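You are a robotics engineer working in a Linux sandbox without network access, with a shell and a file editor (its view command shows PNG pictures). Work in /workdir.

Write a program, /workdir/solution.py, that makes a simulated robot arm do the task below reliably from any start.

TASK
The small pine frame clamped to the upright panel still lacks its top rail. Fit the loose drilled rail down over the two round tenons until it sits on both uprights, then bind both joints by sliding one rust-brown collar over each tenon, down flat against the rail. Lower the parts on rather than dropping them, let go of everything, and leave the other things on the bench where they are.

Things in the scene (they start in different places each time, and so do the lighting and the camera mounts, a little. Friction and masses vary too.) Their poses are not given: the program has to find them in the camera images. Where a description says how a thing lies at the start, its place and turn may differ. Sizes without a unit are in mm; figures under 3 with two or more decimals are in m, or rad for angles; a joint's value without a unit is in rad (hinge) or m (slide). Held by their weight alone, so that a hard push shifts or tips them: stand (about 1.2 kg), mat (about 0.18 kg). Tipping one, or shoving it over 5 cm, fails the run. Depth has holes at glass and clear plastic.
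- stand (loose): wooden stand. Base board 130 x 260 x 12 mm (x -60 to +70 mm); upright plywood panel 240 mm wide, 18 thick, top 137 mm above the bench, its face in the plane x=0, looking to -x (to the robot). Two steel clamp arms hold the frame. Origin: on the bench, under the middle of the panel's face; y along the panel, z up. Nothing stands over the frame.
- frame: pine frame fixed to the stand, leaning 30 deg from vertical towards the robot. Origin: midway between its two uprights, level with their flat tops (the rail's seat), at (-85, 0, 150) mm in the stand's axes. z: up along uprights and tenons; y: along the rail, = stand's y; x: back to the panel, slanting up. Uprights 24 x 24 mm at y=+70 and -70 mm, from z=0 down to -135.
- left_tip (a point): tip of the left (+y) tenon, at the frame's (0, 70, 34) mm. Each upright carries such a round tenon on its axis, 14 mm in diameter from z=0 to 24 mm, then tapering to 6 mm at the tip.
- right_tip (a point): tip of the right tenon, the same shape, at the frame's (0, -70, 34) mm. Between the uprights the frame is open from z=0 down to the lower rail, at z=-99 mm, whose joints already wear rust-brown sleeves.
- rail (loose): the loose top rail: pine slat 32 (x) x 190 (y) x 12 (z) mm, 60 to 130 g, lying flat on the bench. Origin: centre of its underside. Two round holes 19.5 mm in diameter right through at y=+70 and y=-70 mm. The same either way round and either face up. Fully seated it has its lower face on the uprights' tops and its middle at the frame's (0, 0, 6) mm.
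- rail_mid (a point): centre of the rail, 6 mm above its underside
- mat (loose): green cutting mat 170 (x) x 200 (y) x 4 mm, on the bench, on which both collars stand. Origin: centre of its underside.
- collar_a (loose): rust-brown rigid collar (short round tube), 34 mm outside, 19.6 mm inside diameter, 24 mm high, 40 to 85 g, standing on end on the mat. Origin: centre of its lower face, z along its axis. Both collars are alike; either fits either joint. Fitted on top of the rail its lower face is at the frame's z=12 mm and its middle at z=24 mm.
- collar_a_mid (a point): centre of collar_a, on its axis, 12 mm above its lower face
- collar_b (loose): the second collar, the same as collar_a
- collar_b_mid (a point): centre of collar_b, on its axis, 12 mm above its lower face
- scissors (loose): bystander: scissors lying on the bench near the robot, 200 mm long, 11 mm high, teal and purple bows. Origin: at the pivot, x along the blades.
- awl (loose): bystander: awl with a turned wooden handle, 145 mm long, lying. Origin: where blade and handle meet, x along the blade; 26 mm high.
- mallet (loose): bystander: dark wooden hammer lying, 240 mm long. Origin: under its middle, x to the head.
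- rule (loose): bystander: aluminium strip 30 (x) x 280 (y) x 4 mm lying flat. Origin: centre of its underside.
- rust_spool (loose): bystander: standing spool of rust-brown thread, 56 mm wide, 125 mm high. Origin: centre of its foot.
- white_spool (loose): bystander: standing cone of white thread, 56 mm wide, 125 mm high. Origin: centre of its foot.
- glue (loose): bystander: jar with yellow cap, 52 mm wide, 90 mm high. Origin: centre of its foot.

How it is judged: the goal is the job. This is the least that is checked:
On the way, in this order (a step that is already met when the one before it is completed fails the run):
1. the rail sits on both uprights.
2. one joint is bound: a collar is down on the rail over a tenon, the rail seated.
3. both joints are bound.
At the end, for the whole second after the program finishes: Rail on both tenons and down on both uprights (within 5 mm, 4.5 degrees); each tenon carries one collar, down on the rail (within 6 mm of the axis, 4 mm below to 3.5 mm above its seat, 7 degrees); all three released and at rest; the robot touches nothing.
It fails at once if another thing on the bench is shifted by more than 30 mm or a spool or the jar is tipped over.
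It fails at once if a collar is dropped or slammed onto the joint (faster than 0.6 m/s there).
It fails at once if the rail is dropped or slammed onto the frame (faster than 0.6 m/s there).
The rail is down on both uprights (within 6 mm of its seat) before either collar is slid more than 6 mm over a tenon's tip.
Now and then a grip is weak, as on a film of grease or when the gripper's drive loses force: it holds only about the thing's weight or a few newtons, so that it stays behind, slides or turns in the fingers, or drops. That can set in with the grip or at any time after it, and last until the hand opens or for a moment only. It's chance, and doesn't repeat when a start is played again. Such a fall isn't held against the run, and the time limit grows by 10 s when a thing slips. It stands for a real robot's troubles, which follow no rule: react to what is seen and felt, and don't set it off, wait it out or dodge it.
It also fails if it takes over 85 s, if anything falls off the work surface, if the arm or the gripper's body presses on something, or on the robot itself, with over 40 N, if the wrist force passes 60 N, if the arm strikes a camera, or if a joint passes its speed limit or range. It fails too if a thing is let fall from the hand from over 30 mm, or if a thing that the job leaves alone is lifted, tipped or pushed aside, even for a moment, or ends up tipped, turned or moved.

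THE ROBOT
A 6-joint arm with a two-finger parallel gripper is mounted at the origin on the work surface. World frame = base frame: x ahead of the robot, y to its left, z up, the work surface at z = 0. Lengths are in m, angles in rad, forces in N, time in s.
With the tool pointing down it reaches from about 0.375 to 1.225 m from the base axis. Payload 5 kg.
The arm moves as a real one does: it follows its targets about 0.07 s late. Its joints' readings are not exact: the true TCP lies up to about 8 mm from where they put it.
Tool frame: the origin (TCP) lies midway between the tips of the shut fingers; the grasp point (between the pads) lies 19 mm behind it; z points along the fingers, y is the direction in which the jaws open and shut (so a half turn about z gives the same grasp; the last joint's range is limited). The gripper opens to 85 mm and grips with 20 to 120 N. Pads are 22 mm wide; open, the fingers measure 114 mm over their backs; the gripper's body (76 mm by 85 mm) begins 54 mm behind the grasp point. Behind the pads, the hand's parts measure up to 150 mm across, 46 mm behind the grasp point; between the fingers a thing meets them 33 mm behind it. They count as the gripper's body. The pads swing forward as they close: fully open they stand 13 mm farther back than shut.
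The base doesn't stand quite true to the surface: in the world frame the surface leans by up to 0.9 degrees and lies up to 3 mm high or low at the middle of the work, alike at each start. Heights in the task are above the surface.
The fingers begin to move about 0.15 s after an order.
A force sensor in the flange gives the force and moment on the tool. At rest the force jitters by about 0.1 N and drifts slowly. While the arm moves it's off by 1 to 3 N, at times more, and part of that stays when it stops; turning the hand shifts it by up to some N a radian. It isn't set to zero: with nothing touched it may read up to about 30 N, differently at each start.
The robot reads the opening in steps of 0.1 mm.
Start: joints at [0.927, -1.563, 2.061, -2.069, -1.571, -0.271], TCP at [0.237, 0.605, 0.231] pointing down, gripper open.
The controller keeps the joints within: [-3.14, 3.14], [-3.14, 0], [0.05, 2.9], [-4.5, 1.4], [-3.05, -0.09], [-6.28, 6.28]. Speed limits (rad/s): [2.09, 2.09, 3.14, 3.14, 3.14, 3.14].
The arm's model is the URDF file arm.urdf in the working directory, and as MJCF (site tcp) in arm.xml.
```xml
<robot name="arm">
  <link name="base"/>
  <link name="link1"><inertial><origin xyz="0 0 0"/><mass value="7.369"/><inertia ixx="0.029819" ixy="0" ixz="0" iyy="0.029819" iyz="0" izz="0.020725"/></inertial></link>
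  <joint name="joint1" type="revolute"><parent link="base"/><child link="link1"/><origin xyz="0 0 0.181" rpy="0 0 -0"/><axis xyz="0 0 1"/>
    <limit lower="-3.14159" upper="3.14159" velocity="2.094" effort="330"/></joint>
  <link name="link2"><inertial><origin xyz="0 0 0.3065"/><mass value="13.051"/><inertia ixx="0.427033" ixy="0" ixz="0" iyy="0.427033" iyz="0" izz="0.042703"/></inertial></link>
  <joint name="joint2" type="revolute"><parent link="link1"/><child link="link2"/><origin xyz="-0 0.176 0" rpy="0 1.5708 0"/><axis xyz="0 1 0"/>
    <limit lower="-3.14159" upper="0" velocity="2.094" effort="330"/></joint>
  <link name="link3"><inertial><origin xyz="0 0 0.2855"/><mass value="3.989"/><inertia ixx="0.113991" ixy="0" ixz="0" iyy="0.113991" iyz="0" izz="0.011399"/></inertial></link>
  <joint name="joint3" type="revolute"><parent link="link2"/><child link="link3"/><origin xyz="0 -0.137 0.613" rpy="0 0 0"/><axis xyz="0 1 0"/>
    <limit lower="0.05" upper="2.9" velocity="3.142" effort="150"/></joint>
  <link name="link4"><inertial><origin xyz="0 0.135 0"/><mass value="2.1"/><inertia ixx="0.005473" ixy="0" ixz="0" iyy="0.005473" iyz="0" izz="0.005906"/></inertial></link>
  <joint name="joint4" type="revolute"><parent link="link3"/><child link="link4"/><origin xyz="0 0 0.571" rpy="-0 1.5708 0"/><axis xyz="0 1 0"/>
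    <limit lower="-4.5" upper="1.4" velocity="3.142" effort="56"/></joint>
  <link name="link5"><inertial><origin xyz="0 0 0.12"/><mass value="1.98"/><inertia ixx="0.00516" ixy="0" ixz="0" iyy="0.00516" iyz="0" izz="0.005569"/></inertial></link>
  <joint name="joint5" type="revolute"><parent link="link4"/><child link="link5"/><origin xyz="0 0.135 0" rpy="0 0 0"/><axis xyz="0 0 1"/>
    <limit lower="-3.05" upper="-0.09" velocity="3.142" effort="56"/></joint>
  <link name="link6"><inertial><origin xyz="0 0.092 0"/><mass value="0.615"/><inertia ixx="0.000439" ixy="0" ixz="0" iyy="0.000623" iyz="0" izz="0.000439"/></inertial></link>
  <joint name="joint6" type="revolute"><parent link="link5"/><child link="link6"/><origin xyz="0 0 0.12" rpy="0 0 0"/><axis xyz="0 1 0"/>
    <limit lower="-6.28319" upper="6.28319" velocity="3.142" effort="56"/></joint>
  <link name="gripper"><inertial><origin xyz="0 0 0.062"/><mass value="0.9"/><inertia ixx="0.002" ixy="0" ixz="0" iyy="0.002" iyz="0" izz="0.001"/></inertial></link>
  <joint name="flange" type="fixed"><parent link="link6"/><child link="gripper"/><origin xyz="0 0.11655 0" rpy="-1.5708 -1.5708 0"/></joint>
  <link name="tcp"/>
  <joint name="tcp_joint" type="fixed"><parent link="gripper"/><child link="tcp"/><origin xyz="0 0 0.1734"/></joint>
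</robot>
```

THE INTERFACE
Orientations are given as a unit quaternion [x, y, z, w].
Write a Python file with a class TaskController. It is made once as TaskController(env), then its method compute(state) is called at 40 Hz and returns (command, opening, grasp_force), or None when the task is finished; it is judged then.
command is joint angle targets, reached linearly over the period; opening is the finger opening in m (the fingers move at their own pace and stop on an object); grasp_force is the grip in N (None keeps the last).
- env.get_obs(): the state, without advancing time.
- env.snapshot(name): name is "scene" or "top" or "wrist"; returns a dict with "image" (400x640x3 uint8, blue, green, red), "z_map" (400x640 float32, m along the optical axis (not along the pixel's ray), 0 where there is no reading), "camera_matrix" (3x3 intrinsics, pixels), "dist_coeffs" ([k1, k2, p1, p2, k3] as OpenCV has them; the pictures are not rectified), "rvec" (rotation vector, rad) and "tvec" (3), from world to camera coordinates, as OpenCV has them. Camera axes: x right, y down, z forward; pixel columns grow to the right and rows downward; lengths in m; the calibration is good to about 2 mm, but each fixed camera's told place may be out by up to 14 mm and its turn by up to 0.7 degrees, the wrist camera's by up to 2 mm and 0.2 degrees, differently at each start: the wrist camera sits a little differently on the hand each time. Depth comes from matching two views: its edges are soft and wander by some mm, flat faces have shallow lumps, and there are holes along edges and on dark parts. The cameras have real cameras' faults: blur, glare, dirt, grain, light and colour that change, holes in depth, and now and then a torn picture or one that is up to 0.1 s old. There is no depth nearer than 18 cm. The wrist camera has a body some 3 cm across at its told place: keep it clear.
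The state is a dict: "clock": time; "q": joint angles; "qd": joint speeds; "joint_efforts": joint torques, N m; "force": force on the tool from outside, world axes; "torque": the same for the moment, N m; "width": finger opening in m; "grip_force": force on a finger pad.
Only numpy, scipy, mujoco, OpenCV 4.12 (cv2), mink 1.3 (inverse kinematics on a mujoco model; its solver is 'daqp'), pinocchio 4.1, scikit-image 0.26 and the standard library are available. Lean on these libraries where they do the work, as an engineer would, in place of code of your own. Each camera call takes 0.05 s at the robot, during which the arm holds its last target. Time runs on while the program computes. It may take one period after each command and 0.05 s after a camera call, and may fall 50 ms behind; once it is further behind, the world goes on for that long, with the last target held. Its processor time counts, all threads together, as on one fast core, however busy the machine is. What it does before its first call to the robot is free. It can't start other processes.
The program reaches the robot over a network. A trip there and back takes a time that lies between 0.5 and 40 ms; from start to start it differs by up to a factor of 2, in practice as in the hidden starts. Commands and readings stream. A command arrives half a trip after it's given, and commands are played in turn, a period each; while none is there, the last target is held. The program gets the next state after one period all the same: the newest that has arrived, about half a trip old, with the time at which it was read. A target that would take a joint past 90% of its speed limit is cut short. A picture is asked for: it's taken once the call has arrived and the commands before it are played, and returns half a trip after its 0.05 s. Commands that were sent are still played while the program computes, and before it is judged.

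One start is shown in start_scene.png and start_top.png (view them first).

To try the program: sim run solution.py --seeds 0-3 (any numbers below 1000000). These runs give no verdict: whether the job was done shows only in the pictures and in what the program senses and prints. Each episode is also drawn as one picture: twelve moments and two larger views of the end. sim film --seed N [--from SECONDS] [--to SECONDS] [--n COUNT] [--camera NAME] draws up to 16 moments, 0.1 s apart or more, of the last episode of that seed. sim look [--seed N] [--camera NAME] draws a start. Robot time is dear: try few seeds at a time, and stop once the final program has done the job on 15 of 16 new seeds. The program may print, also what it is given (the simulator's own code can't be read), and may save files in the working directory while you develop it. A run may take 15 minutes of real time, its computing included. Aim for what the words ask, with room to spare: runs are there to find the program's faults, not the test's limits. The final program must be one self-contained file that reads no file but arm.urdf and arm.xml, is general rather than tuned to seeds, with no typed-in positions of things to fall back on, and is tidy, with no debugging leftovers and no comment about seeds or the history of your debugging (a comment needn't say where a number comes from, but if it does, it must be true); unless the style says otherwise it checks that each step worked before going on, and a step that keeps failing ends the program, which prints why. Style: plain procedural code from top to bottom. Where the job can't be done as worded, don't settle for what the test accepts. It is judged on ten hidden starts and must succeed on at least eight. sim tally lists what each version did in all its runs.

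```bash
cd /workdir; ls -la; cat arm.xml; sim --help; nproc
```

View /workdir/start_scene.png

View /workdir/start_top.png

```text
total 648
drwxr-xr-x  3 agent agent   4096 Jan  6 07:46 .
drwxr-xr-x 23 root  root    4096 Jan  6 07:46 ..
-rw-r--r--  1 agent agent   2861 Jan  1  1970 arm.urdf
-rw-r--r--  1 agent agent   1916 Jan  1  1970 arm.xml
drwxr-xr-x  2 agent agent   4096 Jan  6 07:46 pics
-rw-r--r--  1 agent agent 331494 Jan  1  1970 start_scene.png
-rw-r--r--  1 agent agent 310778 Jan  1  1970 start_top.png
<mujoco model="arm">
  <compiler angle="radian" eulerseq="XYZ"/>
  <worldbody>
    <body name="link1" pos="0 0 0.181" euler="0 0 -0">
      <joint name="joint1" axis="0 0 1" range="-3.14159 3.14159" armature="7.38"/>
      <inertial pos="0 0 0" mass="7.369" fullinertia="0.029819 0.029819 0.020725 0 0 0"/>
      <body name="link2" pos="-0 0.176 0" euler="0 1.5708 0">
        <joint name="joint2" axis="0 1 0" range="-3.14159 0" armature="7.38"/>
        <inertial pos="0 0 0.3065" mass="13.051" fullinertia="0.427033 0.427033 0.042703 0 0 0"/>
        <body name="link3" pos="0 -0.137 0.613" euler="0 0 0">
          <joint name="joint3" axis="0 1 0" range="0.05 2.9" armature="2.77"/>
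          <inertial pos="0 0 0.2855" mass="3.989" fullinertia="0.113991 0.113991 0.011399 0 0 0"/>
          <body name="link4" pos="0 0 0.571" euler="-0 1.5708 0">
            <joint name="joint4" axis="0 1 0" range="-4.5 1.4" armature="0.847"/>
            <inertial pos="0 0.135 0" mass="2.1" fullinertia="0.005473 0.005473 0.005906 0 0 0"/>
            <body name="link5" pos="0 0.135 0" euler="0 0 0">
              <joint name="joint5" axis="0 0 1" range="-3.05 -0.09" armature="0.839"/>
              <inertial pos="0 0 0.12" mass="1.98" fullinertia="0.00516 0.00516 0.005569 0 0 0"/>
              <body name="link6" pos="0 0 0.12" euler="0 0 0">
                <joint name="joint6" axis="0 1 0" range="-6.28319 6.28319" armature="0.833"/>
                <inertial pos="0 0.092 0" mass="0.615" fullinertia="0.000439 0.000623 0.000439 0 0 0"/>
                <body name="gripper" pos="0 0.11655 0" euler="-1.5708 -1.5708 0">
                  <inertial pos="0 0 0.062" mass="0.9" diaginertia="0.002 0.002 0.001"/>
                  <site name="tcp" pos="0 0 0.1734"/>
                </body>
              </body>
            </body>
          </body>
        </body>
      </body>
    </body>
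  </worldbody>
</mujoco>usage: sim [-h] {run,look,film,tally} ...

positional arguments:
  {run,look,film,tally}

options:
  -h, --help            show this help message and exit
4
```

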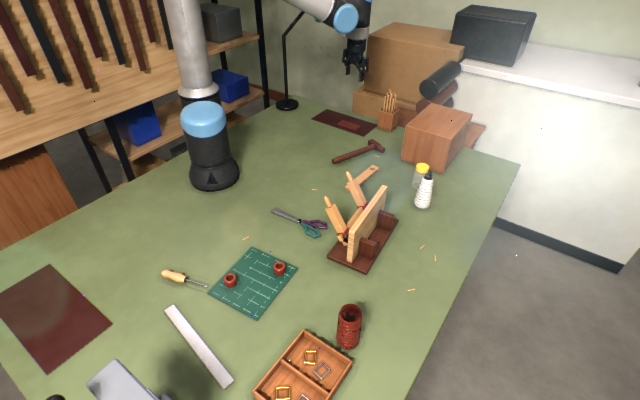

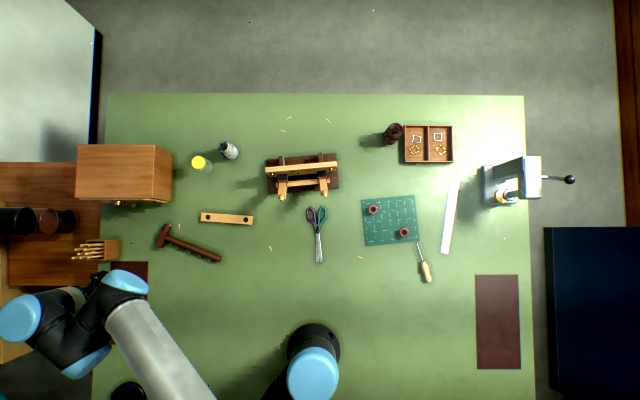

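```bash
cd /workdir; for c in run look film tally; do sim $c --help; done; ls pics; for s in 1 2 3 4 5 6; do sim look --seed $s --camera top; done; sim look --seed 1 --camera wrist; python3 -c "import sys;print(sys.version)"; python3 -c "import matplotlib; print(matplotlib.__version__)"
```

```text
usage: sim run [-h] [--seeds SEEDS] [--film] program

positional arguments:
  program

options:
  -h, --help     show this help message and exit
  --seeds SEEDS
  --film
usage: sim look [-h] [--seed SEED] [--camera CAMERA]

options:
  -h, --help       show this help message and exit
  --seed SEED
  --camera CAMERA
usage: sim film [-h] [--seed SEED] [--from START] [--to STOP] [--n N]
                [--camera CAMERA]

options:
  -h, --help       show this help message and exit
  --seed SEED
  --from START
  --to STOP
  --n N
  --camera CAMERA
usage: sim tally [-h] [program]

positional arguments:
  program

options:
  -h, --help  show this help message and exit
picture: /workdir/pics/look_1.png
picture: /workdir/pics/look_2.png
picture: /workdir/pics/look_3.png
picture: /workdir/pics/look_4.png
picture: /workdir/pics/look_5.png
picture: /workdir/pics/look_6.png
picture: /workdir/pics/look_7.png
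3.13.15 (main, Aug  5 2026, 12:25:43) [GCC 15.3.0]
Traceback (most recent call last):
  File "<string>", line 1, in <module>
    import matplotlib; print(matplotlib.__version__)
    ^^^^^^^^^^^^^^^^^
ModuleNotFoundError: No module named 'matplotlib'
```

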